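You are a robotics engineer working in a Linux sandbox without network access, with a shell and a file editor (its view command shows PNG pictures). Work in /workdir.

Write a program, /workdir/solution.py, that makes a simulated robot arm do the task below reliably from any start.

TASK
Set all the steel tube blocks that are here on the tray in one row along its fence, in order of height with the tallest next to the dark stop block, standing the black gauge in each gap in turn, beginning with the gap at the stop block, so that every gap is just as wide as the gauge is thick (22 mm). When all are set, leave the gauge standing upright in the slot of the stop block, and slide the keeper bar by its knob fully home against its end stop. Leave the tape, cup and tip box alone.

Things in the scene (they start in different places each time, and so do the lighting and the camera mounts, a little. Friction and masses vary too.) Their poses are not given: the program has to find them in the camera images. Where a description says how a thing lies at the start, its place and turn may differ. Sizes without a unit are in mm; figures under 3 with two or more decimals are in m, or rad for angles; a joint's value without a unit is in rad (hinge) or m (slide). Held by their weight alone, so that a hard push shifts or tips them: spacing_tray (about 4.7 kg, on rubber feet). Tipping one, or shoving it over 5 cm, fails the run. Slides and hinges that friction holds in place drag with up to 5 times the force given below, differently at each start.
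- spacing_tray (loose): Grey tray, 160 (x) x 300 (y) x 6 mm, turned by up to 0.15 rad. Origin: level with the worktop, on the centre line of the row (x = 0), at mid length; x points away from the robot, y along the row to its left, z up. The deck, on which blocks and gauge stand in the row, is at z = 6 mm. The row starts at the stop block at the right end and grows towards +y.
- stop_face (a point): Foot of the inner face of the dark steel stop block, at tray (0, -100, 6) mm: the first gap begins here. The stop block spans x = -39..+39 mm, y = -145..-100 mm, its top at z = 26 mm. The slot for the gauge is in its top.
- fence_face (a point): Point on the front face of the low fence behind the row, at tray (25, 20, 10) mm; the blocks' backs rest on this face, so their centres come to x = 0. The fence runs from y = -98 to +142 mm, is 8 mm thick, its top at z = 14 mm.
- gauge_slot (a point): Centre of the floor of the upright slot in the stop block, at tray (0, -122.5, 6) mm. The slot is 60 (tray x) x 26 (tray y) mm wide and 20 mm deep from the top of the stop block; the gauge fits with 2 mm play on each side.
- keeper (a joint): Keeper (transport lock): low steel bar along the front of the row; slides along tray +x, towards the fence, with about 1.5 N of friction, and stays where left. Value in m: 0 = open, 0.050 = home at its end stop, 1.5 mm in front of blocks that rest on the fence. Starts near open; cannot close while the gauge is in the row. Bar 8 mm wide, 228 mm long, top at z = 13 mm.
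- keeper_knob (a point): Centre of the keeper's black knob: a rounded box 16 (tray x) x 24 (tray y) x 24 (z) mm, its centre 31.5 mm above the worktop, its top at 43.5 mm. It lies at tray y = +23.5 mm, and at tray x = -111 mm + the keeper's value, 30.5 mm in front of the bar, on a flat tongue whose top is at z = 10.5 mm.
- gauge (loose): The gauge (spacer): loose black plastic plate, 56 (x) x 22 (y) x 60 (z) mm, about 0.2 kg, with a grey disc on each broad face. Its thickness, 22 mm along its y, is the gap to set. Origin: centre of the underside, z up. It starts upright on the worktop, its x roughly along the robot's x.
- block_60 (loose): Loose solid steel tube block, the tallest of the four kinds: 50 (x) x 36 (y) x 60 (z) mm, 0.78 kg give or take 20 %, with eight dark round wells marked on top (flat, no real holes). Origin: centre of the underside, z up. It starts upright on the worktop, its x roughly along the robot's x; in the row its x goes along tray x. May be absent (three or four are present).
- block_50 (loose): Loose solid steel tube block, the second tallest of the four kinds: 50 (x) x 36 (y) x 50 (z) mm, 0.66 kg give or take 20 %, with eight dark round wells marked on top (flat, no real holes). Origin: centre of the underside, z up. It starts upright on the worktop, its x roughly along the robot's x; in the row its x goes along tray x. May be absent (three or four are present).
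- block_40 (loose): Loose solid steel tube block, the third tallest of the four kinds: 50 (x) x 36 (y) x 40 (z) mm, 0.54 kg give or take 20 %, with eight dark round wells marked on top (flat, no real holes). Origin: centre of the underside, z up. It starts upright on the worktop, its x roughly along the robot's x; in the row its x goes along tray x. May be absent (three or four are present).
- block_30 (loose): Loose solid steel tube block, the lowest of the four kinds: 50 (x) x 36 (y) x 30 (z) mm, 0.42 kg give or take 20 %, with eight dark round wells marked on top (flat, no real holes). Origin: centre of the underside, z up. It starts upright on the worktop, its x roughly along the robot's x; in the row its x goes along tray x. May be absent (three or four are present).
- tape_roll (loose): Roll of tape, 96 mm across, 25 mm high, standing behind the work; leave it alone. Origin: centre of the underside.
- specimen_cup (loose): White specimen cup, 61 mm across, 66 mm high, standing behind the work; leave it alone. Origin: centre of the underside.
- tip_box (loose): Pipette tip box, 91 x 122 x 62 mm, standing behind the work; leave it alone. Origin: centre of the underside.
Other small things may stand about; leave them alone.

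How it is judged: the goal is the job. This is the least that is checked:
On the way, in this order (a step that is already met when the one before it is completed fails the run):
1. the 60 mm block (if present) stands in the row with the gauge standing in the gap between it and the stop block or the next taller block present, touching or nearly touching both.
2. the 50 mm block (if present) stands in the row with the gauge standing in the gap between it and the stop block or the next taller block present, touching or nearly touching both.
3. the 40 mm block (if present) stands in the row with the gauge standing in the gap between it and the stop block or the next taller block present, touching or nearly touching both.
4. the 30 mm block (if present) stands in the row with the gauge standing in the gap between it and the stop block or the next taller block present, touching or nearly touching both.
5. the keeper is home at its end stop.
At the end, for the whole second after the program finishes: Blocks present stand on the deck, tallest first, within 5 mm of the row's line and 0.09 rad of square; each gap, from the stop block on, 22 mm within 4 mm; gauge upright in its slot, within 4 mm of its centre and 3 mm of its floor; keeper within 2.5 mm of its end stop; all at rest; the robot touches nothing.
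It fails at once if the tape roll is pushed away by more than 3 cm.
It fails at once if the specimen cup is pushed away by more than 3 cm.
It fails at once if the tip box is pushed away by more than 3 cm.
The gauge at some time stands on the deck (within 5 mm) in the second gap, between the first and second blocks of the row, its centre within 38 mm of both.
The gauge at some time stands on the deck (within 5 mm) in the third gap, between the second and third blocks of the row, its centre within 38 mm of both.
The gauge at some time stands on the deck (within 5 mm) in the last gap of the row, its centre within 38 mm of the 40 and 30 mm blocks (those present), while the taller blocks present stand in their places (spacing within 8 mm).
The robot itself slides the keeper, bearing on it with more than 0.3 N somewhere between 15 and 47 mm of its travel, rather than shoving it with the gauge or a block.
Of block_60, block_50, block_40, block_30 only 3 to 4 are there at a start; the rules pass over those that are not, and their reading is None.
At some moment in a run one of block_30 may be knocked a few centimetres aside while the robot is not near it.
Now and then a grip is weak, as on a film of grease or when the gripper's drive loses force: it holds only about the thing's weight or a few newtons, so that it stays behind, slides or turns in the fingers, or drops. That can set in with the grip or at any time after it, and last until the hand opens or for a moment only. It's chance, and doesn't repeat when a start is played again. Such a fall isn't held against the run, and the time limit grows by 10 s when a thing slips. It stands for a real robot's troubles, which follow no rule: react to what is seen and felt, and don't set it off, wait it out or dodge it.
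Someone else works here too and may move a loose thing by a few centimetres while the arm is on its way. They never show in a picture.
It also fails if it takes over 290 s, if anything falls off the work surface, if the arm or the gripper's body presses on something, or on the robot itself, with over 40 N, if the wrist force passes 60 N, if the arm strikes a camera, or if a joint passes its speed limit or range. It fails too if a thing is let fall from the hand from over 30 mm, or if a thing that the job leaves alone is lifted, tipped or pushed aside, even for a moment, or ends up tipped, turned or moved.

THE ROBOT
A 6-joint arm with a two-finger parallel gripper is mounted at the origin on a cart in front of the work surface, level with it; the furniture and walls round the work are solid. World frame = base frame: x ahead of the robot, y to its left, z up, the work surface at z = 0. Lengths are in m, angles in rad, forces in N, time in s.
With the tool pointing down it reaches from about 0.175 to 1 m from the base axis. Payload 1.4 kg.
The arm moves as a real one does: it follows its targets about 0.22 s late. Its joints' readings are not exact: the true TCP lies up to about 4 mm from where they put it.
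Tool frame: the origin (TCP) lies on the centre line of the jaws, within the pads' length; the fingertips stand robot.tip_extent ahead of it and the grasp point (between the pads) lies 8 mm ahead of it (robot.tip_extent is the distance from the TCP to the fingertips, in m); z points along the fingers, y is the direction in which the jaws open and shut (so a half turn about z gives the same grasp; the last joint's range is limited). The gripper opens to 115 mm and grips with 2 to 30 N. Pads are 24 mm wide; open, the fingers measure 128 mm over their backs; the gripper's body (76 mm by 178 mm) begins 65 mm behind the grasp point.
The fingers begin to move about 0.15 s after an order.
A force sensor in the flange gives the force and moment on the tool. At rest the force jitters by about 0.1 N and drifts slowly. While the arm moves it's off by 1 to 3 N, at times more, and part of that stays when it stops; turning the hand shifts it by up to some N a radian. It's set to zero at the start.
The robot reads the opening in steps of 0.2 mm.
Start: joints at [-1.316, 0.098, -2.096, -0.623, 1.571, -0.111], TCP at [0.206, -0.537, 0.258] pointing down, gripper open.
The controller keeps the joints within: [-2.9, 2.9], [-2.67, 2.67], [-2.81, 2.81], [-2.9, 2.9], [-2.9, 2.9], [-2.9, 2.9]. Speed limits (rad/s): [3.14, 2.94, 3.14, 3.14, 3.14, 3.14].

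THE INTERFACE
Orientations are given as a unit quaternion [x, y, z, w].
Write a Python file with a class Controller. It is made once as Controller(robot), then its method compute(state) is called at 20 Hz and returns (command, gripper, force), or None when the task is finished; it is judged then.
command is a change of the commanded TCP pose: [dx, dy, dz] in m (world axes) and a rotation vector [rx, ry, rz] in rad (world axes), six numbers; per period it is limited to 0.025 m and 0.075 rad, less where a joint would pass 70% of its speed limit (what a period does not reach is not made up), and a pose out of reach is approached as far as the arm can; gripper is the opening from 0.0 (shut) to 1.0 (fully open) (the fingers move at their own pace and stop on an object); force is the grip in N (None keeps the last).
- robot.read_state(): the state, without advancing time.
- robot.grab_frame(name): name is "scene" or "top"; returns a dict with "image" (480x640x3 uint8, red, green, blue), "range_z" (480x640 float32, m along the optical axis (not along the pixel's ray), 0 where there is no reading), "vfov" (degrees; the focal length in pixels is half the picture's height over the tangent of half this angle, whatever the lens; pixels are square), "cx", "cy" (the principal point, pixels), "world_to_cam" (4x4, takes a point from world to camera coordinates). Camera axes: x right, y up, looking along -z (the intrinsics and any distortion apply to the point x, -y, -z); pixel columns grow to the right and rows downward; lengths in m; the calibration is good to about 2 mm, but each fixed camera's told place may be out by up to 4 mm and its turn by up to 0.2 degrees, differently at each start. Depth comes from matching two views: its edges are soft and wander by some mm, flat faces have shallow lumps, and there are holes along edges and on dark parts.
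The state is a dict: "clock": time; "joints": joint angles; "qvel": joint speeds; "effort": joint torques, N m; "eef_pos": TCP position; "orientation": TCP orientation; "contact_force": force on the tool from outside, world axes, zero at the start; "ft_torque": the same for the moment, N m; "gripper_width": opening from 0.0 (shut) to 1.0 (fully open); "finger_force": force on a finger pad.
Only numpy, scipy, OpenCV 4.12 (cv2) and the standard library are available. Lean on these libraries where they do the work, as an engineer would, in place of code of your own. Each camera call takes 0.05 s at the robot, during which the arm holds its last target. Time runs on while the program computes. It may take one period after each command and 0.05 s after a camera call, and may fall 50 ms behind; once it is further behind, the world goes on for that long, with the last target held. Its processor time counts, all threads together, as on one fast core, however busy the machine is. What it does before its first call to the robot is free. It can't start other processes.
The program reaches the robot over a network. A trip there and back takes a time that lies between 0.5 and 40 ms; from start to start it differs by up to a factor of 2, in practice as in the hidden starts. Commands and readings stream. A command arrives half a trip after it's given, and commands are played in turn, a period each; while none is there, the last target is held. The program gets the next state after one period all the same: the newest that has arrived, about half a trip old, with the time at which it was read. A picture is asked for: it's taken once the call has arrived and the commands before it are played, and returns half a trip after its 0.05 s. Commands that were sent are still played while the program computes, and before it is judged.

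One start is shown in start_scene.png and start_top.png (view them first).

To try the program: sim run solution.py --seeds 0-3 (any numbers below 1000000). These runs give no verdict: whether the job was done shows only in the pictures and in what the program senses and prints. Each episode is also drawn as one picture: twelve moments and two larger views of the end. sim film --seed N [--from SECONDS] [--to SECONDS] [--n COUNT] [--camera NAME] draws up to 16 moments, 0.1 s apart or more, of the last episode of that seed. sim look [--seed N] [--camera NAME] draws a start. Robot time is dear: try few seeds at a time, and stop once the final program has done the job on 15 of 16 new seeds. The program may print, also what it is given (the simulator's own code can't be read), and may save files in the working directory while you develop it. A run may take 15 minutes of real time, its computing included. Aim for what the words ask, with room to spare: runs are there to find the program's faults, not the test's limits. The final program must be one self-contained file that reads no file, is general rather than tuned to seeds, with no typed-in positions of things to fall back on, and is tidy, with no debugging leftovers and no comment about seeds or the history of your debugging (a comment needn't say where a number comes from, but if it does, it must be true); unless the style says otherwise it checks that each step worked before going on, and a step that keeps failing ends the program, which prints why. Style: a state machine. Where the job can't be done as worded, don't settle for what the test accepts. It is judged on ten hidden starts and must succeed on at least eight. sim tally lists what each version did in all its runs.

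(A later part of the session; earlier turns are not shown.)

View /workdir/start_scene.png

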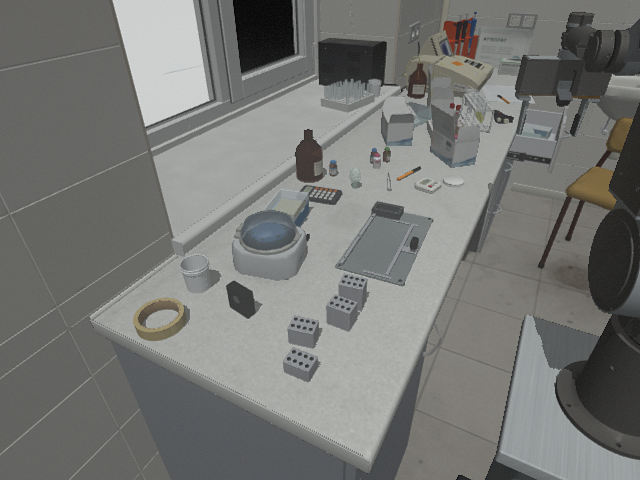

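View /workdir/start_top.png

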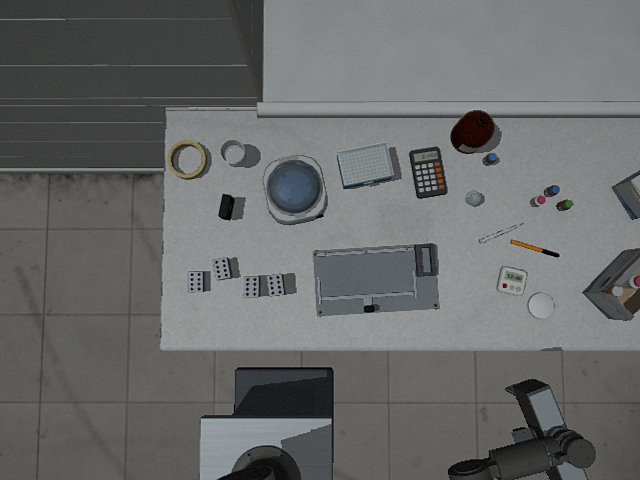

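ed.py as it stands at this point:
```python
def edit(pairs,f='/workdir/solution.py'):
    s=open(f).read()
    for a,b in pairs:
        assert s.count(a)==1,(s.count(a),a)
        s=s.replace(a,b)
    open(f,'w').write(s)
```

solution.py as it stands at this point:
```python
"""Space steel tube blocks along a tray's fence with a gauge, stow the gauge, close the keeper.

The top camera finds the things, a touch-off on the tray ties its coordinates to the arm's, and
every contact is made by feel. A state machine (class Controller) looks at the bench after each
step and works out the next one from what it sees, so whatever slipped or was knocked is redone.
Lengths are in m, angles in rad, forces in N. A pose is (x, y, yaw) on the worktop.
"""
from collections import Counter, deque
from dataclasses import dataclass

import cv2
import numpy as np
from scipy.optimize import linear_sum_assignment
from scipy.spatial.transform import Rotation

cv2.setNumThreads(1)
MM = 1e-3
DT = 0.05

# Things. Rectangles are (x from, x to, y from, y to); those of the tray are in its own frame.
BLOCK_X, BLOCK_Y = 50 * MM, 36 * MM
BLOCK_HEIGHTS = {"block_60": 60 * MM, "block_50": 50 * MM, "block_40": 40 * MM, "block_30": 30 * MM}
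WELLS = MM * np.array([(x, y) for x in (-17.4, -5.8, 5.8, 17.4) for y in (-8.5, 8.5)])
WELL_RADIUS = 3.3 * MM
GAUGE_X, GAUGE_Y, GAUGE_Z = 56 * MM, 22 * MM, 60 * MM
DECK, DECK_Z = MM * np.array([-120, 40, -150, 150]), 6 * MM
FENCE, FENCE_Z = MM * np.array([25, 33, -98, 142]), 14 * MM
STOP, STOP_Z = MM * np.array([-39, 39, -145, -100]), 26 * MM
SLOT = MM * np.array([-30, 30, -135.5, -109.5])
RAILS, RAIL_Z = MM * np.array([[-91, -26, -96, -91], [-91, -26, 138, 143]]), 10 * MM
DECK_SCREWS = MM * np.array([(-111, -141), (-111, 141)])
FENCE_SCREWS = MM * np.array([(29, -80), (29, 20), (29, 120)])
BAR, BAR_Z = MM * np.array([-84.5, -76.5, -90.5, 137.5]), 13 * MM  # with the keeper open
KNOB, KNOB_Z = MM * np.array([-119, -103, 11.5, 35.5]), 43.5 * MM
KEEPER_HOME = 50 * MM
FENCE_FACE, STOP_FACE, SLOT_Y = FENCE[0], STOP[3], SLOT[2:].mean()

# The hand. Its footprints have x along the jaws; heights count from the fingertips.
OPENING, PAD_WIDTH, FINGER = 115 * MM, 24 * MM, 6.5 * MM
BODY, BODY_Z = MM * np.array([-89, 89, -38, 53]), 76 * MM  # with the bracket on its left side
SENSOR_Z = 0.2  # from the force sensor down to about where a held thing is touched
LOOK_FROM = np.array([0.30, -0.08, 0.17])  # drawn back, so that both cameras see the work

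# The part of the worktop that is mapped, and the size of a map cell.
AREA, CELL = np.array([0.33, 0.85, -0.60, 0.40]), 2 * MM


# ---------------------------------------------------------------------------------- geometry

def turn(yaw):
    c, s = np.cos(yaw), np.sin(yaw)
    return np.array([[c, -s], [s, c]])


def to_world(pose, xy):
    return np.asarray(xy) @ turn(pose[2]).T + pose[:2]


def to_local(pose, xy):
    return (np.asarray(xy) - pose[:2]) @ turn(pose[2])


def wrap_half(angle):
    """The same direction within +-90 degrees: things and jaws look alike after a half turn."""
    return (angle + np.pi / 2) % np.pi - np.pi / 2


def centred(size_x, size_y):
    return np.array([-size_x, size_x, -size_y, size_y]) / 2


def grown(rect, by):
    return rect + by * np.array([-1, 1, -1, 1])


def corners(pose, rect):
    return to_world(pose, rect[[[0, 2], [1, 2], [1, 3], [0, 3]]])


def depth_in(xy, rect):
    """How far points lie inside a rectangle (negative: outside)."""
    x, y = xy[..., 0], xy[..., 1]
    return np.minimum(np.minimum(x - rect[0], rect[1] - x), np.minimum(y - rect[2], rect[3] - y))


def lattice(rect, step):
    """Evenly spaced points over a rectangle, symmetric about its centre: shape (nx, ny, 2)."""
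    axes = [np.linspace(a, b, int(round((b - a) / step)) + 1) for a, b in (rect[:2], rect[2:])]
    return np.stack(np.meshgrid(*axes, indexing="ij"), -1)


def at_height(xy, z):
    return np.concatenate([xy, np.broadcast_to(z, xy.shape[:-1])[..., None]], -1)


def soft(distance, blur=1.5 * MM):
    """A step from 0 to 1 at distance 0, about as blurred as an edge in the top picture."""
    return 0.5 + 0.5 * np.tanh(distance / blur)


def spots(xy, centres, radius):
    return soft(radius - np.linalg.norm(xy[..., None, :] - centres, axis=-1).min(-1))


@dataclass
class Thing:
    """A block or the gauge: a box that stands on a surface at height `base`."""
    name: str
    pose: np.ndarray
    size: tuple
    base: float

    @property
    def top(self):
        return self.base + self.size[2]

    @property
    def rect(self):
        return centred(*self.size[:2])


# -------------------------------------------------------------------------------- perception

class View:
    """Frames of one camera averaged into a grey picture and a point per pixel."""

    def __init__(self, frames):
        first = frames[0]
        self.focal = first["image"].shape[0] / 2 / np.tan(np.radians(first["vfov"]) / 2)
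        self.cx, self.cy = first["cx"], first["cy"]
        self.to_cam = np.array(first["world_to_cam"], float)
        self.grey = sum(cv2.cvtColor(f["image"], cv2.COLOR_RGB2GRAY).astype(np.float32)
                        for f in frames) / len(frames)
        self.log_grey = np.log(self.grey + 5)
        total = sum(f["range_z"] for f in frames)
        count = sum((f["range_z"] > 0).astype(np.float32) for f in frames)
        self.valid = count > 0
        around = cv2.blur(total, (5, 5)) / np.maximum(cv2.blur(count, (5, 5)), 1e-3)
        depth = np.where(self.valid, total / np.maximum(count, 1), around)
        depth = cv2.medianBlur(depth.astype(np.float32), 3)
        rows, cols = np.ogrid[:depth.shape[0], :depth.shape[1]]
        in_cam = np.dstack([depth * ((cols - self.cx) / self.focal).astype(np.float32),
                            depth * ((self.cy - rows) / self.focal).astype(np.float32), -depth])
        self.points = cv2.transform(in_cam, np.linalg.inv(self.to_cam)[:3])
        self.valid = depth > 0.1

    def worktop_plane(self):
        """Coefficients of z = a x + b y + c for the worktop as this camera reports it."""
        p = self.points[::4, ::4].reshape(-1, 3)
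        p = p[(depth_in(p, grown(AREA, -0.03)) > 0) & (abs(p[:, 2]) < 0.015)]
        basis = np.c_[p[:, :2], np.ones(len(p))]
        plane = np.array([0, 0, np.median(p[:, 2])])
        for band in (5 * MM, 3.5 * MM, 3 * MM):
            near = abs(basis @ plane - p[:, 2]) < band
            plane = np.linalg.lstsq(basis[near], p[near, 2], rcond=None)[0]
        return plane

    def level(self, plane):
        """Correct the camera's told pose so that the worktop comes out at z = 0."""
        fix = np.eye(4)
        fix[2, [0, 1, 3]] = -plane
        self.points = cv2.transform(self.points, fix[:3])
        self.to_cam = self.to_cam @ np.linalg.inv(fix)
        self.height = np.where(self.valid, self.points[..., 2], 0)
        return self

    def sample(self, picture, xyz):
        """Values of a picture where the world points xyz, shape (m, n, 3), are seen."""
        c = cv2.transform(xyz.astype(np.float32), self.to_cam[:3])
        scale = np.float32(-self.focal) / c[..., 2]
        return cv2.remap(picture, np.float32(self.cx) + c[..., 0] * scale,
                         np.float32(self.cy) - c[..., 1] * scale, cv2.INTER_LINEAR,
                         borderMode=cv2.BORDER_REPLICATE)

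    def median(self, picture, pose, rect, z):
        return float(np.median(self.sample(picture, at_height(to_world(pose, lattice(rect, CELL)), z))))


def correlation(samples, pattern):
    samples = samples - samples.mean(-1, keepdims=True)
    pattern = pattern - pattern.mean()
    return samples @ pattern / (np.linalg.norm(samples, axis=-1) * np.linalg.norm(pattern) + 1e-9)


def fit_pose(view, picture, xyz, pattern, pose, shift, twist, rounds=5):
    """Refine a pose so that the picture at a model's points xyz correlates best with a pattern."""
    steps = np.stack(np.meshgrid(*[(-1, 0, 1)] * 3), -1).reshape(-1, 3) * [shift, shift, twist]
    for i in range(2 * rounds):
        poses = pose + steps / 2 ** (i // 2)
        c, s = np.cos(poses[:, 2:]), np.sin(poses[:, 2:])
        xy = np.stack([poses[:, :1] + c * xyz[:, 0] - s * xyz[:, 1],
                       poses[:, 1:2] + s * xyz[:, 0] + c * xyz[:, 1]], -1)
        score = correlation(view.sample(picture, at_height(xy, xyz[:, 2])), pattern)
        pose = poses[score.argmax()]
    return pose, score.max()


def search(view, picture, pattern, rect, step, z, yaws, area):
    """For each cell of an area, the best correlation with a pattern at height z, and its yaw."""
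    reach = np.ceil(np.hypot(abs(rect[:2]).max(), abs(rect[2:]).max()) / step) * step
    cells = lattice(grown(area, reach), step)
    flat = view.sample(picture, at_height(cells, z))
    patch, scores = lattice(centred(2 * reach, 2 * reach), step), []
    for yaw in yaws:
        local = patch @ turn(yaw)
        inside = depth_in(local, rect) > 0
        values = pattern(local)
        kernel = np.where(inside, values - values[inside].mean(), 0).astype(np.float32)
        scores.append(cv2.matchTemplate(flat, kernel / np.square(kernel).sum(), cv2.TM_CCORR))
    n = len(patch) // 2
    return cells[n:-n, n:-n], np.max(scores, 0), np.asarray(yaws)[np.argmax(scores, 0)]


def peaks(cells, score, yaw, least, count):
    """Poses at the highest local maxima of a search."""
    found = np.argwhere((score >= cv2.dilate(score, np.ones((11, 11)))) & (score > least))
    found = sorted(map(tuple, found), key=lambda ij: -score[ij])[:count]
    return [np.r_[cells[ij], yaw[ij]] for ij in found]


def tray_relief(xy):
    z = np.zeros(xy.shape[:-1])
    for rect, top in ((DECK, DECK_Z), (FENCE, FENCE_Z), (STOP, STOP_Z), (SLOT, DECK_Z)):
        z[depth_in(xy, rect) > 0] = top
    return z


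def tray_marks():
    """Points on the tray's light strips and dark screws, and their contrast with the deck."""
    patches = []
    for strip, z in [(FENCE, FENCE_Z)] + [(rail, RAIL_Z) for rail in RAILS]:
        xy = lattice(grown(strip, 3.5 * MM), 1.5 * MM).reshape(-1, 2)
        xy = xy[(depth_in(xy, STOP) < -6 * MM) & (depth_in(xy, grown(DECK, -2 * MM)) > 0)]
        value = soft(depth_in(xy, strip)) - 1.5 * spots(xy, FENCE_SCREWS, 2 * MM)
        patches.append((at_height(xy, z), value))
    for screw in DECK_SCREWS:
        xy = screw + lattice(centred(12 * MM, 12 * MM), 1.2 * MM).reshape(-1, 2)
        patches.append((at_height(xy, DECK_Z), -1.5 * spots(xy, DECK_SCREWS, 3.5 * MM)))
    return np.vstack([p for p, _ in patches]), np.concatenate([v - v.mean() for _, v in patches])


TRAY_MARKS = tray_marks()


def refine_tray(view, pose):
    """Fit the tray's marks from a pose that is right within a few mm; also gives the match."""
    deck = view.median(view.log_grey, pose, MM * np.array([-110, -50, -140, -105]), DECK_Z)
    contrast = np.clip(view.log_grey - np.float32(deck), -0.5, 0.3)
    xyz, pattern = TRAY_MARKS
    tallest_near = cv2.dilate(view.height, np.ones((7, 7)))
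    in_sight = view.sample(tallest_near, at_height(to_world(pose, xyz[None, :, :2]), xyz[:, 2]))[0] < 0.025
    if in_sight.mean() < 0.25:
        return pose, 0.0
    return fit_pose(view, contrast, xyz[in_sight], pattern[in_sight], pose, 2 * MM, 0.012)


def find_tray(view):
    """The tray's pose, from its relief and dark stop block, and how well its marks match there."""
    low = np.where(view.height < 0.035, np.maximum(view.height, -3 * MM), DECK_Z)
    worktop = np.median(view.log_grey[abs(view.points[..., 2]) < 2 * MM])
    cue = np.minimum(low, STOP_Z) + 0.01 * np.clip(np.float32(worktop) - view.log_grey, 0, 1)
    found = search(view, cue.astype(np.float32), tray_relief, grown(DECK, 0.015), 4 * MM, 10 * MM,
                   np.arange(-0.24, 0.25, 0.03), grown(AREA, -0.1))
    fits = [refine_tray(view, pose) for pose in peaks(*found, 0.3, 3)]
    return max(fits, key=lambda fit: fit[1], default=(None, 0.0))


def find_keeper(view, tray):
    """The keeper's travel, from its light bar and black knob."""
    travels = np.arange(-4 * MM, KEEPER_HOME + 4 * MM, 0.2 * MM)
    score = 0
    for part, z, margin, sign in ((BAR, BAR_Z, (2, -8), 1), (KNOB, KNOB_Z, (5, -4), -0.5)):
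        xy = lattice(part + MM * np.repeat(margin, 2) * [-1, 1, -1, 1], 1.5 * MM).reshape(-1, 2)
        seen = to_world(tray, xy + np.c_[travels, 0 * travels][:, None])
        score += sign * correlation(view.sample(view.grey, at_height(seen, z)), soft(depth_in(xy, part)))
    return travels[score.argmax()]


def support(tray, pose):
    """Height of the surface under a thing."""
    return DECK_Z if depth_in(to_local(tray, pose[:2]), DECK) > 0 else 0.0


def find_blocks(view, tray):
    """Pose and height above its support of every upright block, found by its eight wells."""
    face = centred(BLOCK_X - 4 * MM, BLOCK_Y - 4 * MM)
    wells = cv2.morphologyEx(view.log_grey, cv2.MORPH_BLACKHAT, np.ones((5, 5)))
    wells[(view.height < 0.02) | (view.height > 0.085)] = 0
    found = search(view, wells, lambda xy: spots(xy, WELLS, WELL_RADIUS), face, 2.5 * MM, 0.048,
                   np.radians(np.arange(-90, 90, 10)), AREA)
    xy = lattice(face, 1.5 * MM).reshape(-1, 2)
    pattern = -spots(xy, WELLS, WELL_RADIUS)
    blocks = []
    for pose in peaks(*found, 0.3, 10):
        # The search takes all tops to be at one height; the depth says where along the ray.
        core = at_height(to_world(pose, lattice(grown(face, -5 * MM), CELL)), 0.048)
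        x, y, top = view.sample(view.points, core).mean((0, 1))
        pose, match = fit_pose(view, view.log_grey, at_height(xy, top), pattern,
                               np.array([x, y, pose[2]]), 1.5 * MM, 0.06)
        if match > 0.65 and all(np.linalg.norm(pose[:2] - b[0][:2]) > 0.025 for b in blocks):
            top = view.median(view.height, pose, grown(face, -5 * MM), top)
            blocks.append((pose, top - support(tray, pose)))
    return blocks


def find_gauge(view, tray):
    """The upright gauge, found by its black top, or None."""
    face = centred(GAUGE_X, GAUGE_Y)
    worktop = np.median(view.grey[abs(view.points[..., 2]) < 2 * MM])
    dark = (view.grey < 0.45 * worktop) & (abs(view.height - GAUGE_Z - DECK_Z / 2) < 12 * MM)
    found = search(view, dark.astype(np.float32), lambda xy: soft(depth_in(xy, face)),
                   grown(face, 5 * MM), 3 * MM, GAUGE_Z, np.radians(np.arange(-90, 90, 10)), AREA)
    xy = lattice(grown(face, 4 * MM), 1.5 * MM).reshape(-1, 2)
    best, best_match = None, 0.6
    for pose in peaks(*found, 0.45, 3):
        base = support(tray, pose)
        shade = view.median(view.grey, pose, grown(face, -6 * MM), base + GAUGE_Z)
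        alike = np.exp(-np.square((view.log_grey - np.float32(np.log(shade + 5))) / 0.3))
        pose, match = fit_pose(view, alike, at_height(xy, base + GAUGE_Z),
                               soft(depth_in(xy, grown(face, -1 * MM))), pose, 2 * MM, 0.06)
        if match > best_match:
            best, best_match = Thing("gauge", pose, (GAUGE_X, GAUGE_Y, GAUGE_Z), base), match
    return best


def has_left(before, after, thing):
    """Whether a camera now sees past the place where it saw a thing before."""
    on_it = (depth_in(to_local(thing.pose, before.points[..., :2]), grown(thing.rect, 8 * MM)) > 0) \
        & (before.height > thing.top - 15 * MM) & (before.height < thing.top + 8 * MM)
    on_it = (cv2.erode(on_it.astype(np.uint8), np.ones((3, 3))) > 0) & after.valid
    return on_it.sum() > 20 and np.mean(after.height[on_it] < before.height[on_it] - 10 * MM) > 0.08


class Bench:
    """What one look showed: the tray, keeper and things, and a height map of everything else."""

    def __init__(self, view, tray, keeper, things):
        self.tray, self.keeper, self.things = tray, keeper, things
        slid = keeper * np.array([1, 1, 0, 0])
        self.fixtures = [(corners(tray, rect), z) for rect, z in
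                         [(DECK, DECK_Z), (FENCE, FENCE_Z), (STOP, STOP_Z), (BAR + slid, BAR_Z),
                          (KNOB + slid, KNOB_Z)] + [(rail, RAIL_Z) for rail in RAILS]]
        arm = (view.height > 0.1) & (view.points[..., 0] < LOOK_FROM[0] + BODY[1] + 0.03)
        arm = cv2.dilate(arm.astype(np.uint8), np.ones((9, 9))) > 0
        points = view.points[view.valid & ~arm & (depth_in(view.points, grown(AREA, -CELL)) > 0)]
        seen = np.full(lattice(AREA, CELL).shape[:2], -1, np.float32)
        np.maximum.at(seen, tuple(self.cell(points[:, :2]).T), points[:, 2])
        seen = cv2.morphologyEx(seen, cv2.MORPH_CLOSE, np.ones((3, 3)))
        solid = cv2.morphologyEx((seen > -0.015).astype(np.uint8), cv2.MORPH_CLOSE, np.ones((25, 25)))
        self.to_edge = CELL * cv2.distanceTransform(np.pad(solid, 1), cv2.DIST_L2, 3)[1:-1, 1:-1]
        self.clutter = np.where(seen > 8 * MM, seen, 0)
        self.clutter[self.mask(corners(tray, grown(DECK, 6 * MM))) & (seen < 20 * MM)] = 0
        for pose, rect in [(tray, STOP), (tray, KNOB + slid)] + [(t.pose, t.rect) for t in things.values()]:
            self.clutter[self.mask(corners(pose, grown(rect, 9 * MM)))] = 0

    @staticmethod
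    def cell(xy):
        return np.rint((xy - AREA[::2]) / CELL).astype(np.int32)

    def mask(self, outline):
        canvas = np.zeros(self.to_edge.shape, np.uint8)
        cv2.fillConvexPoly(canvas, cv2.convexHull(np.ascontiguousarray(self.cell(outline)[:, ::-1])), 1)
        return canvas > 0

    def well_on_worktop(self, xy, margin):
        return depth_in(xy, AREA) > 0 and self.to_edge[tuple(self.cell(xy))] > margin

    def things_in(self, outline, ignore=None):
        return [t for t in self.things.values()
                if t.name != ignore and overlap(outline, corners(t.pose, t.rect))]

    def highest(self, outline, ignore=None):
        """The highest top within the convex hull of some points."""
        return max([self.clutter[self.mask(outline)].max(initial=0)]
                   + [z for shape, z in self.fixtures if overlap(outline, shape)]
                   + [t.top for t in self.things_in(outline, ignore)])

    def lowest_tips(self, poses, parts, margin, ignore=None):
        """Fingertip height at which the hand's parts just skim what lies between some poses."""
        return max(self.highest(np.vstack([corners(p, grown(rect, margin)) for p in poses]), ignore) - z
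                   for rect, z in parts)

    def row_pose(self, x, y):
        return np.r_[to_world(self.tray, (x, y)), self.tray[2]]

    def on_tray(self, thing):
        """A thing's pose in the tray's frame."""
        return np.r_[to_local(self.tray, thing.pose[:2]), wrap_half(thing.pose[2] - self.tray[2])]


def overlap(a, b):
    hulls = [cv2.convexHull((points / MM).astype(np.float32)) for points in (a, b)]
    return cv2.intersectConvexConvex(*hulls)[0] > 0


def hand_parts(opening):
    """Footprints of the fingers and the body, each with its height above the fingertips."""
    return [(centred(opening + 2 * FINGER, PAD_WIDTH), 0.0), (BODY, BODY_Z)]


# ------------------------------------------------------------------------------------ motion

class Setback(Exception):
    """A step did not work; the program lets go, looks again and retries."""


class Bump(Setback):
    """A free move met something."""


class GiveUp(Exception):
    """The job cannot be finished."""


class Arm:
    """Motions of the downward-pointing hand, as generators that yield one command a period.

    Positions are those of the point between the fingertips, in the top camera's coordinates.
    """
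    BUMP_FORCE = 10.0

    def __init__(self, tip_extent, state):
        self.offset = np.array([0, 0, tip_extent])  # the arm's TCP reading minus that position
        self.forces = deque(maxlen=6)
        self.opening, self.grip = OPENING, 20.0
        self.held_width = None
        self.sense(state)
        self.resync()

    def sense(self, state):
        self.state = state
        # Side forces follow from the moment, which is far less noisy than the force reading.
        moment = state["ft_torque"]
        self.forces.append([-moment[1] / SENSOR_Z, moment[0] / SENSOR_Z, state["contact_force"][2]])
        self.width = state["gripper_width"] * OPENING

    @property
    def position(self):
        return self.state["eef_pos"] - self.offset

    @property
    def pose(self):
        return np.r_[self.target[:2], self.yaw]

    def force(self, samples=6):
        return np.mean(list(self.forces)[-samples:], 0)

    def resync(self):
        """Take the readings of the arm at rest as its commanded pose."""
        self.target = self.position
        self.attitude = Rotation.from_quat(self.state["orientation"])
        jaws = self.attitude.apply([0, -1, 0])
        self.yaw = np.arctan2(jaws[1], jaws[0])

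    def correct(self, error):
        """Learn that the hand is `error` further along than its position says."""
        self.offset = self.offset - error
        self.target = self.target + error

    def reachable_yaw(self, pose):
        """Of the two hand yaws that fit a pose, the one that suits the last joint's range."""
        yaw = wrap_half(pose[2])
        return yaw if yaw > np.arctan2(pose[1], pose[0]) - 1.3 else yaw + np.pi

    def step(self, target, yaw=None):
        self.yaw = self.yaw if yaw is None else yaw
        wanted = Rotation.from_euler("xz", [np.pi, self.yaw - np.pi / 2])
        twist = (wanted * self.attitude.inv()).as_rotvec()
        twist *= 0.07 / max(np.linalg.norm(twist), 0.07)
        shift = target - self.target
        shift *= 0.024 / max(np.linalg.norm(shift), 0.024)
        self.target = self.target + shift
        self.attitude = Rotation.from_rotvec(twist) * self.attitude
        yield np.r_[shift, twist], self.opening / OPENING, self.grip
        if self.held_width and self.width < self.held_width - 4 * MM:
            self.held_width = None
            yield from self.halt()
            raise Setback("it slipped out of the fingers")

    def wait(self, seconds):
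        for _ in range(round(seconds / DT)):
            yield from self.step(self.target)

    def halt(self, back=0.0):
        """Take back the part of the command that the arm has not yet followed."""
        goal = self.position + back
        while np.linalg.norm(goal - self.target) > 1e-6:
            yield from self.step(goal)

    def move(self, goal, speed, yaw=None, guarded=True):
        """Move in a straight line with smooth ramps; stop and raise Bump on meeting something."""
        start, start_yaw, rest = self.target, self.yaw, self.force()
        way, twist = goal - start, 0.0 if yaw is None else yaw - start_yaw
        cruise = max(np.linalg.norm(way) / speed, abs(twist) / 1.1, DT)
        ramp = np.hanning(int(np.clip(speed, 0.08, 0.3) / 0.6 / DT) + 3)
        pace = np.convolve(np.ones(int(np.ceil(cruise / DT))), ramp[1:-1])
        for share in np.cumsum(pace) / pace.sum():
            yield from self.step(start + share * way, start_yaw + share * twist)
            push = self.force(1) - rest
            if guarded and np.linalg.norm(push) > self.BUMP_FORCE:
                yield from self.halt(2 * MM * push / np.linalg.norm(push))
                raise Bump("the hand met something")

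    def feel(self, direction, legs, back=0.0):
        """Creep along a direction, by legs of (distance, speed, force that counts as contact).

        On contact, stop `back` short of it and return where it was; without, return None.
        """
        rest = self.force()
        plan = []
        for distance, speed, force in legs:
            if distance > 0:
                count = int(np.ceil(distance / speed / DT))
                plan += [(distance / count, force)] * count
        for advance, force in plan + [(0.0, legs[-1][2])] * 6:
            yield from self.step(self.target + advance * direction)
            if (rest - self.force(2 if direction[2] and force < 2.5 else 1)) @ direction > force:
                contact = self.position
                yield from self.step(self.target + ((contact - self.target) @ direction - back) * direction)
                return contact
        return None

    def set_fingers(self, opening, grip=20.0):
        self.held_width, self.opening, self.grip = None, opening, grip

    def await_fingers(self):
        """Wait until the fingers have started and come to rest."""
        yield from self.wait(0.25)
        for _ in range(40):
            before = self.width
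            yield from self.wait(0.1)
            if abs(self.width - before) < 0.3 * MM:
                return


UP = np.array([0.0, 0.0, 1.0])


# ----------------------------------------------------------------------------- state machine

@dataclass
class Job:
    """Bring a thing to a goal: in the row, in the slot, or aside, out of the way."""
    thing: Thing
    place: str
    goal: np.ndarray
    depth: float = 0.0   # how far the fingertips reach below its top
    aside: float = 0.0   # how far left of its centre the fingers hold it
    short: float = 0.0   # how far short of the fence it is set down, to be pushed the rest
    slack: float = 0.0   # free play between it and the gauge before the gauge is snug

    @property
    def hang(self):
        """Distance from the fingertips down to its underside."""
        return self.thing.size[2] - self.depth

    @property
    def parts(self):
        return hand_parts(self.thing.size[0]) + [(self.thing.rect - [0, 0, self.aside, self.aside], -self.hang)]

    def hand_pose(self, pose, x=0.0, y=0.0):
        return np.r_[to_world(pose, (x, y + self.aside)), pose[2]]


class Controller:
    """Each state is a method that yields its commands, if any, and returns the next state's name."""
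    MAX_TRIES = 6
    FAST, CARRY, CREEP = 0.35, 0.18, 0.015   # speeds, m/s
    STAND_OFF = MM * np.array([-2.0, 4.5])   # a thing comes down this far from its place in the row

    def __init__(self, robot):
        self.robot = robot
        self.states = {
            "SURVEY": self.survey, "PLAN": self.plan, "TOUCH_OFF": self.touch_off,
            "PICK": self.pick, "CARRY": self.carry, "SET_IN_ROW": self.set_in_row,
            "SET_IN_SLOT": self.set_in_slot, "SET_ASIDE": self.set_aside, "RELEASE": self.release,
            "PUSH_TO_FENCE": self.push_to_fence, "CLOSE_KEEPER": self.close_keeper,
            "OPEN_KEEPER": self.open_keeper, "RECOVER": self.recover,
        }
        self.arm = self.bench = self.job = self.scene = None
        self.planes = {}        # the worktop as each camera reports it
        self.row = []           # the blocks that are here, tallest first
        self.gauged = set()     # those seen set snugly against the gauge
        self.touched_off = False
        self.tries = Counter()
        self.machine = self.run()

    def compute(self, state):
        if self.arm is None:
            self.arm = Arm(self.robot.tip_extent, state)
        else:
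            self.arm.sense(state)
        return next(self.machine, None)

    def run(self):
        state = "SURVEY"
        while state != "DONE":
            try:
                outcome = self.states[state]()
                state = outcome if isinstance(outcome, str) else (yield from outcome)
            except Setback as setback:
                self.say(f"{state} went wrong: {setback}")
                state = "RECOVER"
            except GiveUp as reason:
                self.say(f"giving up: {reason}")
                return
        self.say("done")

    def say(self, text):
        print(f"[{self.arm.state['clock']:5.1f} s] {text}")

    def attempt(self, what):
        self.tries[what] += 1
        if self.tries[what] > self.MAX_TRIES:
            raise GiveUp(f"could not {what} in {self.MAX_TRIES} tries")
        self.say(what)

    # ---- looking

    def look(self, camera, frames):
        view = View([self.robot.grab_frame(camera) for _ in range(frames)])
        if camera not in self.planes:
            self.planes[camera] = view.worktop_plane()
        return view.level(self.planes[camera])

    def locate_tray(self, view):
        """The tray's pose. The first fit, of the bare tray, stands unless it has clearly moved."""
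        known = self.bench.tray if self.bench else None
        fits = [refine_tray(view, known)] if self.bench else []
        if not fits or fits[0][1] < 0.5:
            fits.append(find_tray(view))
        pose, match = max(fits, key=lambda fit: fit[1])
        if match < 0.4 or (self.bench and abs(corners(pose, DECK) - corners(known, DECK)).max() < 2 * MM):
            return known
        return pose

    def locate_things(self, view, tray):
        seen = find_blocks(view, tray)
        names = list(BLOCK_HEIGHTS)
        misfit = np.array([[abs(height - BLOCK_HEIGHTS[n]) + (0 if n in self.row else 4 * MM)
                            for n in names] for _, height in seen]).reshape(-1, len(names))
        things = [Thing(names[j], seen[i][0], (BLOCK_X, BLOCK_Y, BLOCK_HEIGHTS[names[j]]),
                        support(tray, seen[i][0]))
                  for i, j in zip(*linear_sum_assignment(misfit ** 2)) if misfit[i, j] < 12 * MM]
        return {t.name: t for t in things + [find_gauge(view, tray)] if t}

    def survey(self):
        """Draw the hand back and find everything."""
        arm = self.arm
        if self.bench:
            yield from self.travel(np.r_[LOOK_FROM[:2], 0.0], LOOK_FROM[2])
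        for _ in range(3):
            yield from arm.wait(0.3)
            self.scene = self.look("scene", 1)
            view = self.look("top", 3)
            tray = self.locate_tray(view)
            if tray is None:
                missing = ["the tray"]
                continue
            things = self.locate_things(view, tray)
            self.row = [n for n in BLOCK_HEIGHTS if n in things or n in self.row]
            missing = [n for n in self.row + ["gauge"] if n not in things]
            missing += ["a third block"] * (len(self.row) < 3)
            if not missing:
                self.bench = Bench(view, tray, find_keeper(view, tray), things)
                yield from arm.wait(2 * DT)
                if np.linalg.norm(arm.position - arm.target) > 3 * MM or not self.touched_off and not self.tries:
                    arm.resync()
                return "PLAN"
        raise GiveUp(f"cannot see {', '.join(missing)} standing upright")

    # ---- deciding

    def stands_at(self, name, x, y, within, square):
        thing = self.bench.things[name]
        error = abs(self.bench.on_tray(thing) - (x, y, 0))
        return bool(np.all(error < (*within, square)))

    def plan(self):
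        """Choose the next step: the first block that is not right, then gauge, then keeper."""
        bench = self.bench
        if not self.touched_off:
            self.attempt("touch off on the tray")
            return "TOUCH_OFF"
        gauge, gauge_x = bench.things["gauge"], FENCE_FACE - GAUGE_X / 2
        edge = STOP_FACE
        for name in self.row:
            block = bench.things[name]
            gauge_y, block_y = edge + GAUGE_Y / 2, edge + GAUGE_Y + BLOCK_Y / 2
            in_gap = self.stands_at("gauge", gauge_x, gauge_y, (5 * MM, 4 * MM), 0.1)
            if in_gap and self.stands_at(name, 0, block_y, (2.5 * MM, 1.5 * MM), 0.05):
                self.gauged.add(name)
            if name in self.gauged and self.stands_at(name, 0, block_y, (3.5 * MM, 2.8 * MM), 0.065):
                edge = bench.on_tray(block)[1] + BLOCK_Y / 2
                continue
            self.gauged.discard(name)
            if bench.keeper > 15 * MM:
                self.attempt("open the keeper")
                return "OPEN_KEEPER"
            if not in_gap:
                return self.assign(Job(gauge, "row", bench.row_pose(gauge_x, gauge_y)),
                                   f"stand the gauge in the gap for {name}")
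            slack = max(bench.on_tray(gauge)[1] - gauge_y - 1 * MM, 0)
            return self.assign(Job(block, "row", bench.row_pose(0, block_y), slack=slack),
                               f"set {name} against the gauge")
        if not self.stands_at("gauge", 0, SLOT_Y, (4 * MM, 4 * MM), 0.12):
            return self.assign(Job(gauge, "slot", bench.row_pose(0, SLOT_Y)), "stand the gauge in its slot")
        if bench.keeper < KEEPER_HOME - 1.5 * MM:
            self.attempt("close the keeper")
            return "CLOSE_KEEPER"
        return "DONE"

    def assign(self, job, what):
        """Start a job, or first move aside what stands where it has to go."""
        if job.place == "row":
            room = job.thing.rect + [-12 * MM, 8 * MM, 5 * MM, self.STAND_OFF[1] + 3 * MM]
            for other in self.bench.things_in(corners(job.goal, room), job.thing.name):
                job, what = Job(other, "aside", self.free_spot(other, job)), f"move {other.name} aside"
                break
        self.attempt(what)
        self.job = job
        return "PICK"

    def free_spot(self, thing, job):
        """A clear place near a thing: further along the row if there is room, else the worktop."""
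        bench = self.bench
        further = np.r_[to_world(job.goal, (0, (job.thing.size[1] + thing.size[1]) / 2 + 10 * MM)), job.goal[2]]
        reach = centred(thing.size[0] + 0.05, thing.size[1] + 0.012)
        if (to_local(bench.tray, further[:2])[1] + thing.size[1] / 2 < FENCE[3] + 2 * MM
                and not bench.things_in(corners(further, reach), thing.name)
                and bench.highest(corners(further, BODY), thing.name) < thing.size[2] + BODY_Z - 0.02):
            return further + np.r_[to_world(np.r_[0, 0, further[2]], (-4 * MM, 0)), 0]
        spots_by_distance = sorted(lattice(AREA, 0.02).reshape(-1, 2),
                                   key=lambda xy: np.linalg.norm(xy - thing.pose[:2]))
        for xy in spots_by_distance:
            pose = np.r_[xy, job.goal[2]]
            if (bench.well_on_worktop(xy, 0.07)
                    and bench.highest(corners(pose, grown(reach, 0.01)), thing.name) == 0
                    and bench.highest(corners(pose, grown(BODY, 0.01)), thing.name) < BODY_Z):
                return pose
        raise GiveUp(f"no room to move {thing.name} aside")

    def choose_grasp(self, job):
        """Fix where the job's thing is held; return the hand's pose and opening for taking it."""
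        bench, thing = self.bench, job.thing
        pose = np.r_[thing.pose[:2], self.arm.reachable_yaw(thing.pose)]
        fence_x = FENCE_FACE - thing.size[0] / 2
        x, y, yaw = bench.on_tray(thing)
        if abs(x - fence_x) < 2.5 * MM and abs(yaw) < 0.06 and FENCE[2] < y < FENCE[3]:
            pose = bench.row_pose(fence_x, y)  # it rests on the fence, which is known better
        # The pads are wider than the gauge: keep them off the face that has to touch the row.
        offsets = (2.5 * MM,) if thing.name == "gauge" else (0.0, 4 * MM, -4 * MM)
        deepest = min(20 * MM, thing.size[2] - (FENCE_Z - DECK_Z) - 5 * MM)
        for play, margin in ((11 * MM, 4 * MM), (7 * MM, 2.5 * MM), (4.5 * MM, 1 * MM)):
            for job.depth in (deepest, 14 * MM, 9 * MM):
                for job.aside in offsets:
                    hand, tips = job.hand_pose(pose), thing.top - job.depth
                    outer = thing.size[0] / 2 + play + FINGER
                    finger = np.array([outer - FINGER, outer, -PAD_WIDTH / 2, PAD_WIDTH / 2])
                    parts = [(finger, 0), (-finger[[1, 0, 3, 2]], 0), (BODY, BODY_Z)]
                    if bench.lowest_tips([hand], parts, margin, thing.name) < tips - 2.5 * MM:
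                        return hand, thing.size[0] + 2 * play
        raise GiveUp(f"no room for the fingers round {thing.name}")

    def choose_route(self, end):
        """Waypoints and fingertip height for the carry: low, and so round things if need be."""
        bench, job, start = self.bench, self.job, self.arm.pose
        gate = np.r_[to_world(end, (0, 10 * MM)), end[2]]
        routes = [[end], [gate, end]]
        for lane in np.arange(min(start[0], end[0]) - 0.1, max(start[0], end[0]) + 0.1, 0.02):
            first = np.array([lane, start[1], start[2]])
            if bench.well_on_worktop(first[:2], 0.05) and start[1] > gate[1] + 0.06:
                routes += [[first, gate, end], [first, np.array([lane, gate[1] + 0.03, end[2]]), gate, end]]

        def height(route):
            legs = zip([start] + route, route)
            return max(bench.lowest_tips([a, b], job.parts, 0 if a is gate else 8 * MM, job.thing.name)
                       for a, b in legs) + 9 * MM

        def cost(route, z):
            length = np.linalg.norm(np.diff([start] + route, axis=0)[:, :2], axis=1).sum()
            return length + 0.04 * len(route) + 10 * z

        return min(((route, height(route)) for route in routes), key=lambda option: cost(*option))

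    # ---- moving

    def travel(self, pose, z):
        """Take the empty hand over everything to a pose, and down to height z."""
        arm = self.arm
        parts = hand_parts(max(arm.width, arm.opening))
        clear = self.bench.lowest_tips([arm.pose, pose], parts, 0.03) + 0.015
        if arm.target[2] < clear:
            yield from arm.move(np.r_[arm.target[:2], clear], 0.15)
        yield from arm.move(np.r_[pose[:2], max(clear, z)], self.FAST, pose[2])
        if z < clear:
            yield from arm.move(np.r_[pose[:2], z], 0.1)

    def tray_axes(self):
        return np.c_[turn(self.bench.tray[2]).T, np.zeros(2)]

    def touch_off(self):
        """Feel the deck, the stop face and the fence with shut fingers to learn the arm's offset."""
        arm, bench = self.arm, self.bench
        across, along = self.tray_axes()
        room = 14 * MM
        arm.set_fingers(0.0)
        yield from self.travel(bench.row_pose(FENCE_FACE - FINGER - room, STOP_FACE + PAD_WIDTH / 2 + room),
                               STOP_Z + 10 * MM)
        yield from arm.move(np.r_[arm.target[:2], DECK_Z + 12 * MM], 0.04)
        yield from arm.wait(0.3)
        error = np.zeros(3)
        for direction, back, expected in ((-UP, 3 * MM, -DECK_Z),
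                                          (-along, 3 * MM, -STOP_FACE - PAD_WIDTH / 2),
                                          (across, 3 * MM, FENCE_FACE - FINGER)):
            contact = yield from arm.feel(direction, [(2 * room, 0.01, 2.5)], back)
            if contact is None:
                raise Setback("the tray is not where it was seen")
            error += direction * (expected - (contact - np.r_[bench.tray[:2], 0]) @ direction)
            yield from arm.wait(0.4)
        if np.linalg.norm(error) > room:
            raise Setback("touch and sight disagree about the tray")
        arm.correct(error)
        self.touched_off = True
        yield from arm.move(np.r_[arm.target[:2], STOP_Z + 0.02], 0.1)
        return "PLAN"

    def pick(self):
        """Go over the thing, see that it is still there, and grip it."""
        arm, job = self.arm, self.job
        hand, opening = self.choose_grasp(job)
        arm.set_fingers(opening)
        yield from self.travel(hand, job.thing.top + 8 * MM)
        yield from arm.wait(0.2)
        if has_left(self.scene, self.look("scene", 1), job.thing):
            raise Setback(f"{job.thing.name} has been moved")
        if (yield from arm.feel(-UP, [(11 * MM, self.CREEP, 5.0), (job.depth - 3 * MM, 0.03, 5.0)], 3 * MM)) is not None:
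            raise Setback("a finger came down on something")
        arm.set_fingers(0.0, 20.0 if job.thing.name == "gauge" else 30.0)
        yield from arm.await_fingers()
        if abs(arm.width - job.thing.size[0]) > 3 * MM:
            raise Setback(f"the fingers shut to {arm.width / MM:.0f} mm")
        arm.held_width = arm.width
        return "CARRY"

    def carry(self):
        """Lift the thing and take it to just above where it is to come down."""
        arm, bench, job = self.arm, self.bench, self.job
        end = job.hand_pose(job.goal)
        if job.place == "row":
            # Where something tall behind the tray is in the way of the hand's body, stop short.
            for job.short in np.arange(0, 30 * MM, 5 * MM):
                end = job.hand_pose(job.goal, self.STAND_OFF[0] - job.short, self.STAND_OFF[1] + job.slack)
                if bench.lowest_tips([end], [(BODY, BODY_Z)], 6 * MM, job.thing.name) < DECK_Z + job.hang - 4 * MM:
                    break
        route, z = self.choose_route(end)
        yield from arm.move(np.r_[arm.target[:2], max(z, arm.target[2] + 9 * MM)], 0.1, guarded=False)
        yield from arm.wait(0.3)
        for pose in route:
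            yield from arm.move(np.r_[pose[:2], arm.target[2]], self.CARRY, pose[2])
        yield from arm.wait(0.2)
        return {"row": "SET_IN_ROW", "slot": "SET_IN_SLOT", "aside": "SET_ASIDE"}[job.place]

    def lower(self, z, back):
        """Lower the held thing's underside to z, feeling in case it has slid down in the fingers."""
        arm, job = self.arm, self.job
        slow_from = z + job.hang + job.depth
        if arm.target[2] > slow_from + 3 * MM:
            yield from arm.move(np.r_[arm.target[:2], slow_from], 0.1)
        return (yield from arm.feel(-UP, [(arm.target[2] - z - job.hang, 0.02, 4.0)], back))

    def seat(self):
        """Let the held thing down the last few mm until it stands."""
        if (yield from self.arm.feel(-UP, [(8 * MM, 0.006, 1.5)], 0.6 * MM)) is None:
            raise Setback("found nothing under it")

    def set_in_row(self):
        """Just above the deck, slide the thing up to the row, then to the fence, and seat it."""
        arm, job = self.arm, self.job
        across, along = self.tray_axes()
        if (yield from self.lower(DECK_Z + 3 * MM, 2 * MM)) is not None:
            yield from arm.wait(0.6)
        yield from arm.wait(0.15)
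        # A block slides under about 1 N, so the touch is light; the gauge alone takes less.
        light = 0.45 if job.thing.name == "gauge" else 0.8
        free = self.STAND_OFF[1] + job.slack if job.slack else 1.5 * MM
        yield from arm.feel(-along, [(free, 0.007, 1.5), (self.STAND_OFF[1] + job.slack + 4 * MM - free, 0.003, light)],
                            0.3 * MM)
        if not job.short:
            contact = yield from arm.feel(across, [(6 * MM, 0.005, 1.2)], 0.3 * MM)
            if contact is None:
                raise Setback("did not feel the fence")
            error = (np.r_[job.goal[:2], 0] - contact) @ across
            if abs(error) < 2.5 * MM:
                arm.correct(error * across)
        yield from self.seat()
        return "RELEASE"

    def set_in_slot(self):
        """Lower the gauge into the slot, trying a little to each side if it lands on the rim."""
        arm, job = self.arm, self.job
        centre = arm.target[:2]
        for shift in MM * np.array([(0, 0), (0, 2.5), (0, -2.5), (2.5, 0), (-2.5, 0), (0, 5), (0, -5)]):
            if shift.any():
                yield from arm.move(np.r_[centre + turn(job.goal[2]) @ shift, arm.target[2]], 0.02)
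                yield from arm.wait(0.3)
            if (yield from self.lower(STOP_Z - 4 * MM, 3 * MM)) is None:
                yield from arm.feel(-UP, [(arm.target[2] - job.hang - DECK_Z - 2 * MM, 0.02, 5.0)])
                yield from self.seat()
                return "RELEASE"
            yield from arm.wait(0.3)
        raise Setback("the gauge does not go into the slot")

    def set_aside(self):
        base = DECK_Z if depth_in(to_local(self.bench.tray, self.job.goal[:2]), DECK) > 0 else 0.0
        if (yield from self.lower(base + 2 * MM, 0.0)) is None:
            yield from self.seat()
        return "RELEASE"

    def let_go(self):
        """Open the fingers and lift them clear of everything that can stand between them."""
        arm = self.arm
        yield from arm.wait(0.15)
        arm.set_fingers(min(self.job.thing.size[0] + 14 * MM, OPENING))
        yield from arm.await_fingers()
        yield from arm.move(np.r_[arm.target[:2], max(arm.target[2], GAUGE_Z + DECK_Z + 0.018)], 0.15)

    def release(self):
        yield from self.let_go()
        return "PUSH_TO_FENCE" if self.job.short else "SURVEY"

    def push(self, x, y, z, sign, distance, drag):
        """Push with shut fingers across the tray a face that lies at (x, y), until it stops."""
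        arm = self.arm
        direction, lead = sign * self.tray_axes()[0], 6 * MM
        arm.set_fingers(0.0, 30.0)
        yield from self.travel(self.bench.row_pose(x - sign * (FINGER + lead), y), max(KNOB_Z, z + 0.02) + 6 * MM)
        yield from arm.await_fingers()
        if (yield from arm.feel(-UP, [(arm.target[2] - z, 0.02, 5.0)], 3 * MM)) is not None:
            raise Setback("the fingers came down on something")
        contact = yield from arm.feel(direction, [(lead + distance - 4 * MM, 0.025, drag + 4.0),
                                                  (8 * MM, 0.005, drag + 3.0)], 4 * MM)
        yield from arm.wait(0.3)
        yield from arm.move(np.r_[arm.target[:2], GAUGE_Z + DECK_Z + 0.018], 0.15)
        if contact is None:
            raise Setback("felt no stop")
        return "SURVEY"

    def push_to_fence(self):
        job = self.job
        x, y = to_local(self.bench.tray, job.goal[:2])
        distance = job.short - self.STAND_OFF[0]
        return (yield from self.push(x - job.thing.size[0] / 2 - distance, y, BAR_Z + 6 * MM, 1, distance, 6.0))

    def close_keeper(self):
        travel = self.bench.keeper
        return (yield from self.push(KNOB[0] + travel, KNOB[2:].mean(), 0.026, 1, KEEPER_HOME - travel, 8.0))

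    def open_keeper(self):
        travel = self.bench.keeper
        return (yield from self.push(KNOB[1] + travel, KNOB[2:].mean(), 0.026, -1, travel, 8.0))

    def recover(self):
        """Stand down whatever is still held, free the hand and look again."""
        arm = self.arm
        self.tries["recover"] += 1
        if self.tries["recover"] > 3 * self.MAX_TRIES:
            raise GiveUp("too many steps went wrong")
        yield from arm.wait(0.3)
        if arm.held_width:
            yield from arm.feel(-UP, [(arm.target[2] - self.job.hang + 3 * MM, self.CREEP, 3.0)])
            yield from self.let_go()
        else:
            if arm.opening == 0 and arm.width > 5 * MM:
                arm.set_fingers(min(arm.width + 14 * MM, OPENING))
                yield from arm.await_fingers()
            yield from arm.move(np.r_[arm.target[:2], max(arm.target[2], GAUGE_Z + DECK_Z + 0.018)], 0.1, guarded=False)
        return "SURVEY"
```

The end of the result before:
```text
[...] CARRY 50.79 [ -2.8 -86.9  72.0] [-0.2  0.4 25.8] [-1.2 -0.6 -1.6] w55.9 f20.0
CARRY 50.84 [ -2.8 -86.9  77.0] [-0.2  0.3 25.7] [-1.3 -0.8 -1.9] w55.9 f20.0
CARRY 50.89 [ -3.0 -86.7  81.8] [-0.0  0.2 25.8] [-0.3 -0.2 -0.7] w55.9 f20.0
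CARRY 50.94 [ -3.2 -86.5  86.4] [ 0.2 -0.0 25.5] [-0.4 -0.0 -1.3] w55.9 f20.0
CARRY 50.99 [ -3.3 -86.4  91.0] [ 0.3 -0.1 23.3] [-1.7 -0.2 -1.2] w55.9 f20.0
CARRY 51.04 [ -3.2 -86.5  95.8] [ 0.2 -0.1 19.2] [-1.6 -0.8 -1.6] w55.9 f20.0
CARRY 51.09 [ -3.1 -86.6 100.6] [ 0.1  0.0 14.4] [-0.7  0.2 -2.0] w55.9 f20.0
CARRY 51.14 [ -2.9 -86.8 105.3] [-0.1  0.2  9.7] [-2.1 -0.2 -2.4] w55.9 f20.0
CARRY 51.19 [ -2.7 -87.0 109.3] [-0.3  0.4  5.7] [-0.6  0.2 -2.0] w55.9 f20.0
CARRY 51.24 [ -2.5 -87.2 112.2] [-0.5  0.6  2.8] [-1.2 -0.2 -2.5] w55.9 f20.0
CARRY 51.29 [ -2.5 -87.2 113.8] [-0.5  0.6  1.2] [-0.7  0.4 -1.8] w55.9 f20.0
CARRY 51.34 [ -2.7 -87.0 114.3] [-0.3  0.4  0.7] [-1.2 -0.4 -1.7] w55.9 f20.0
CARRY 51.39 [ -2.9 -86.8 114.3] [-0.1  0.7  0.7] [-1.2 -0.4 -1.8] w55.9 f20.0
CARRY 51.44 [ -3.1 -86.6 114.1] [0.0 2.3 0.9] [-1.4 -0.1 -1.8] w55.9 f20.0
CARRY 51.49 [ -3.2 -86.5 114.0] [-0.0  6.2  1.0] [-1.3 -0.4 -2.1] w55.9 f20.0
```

```bash
cd /workdir; python3 - <<'E'
from ed import edit
edit([("""0.003, light)],
                            0.3 * MM)""","""0.003, light)])"""),
('SLOT_Y, (4 * MM, 4 * MM), 0.12)','SLOT_Y, (6 * MM, 6 * MM), 0.15)')])
E
cat solution.py dbg.py > dev.py; sim run dev.py --seeds 3-10 > out.txt; cat > sh.py <<'E'
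import sys,re
L=open('out.txt').read().split('\n')
for i,l in enumerate(L):
    if 'keeper' in l and 'off' in l and not ('done' in L[i+1] or 'giving' in L[i+1] or 'went wrong' in L[i-1] or '-v' in sys.argv): continue
    if '-v' not in sys.argv and re.search(r'\] (touch off|stand the|set block|close the)|printed|drawn',l): continue
    print(l)
E
python3 sh.py
```

```text
seed 3: ran (129.28 s, 0.97 s of it while the program computed)
  peaks (forces smoothed over 0.04 s; joint_speed as a share of its limit): {'wrist_N': 27.42, 'joint_speed': 0.46}; upsets: ['block_60 was moved 25 mm at 2.6 s', 'block_30 knocked at 40.3 s']
           60(-1.1 -59.6 -0.001) 40(-0.6 -3.0 0.007) 30(-0.6 55.9 -0.008) ge(2.9 -123.9 -0.027) keeper 49.4 off [-0.   0.3 20.7]
    [127.8 s] done
    /workdir/logs/541_248
seed 4: ran (94.62 s, 0.69 s of it while the program computed)
  peaks (forces smoothed over 0.04 s; joint_speed as a share of its limit): {'wrist_N': 27.81, 'joint_speed': 0.42}
    [ 93.2 s] giving up: no room for the fingers round block_30
    /workdir/logs/536_255
seed 5: ran (129.57 s, 1.05 s of it while the program computed)
  peaks (forces smoothed over 0.04 s; joint_speed as a share of its limit): {'wrist_N': 28.01, 'joint_speed': 0.48}
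           50(-1.0 -2.4 -0.003) 40(-0.4 55.8 0.008) 60(-1.1 -60.4 -0.003) ge(1.5 -123.8 -0.009) keeper 49.4 off [ 0.7 -3.3 20.7]
    [128.1 s] done
    /workdir/logs/527_248
seed 6: ran (129.6 s, 0.88 s of it while the program computed)
  peaks (forces smoothed over 0.04 s; joint_speed as a share of its limit): {'wrist_N': 27.41, 'joint_speed': 0.44}
           50(-1.2 -2.6 0.009) 60(-1.5 -60.2 0.002) 40(-1.1 56.0 0.005) ge(1.4 -122.7 -0.010) keeper 49.0 off [-1.8 -1.7 20.7]
    [128.2 s] done
    /workdir/logs/509_302
seed 7: ran (129.76 s, 0.97 s of it while the program computed)
  peaks (forces smoothed over 0.04 s; joint_speed as a share of its limit): {'wrist_N': 27.7, 'joint_speed': 0.43}; upsets: ['block_30 knocked at 14.1 s']
           60(-0.9 -60.1 0.010) 30(-0.6 56.5 0.003) 40(-0.5 -2.9 0.003) ge(1.8 -122.6 0.035) keeper 49.2 off [-2.3 -3.1 20.7]
    [128.4 s] done
    /workdir/logs/481_326
seed 8: ran (184.1 s, 1.43 s of it while the program computed)
  peaks (forces smoothed over 0.04 s; joint_speed as a share of its limit): {'wrist_N': 22.61, 'joint_speed': 0.46}; upsets: ['block_60 was moved 16 mm at 13.6 s', 'block_30 knocked at 28.3 s']
           60(-1.5 -59.8 0.007) 50(-0.6 -2.1 0.001) 30(-0.8 114.0 0.003) 40(-0.4 54.7 0.001) ge(1.4 -123.2 0.027) keeper 49.4 off [ 0.9 -2.  20.8]
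    [182.6 s] done
    /workdir/logs/498_290
seed 9: ran (156.71 s, 1.11 s of it while the program computed)
  peaks (forces smoothed over 0.04 s; joint_speed as a share of its limit): {'wrist_N': 26.66, 'joint_speed': 0.53}; upsets: ['block_60 was moved 22 mm at 11.5 s', 'block_30 knocked at 47.5 s']
           60(-1.6 -59.9 -0.002) 50(-1.6 -2.0 0.002) 30(-1.2 114.5 -0.005) 40(-1.1 55.4 0.006) ge(2.0 -122.2 -0.007) keeper 48.8 off [-6.  -4.4 20.7]
    [155.3 s] done
    /workdir/logs/517_314
seed 10: ran (64.09 s, 0.68 s of it while the program computed)
  peaks (forces smoothed over 0.04 s; joint_speed as a share of its limit): {'wrist_N': 28.57, 'joint_speed': 0.42}; upsets: ['block_30 knocked at 57.0 s']
    [ 17.3 s] CARRY went wrong: it slipped out of the fingers
            keeper 3.2 off [-0.5 -4.8 20.6]
    [ 25.4 s] CARRY went wrong: it slipped out of the fingers
            keeper 3.2 off [-0.5 -4.8 20.6]
    [ 62.4 s] giving up: cannot see block_30 standing upright
    /workdir/logs/524_212
8 run
```

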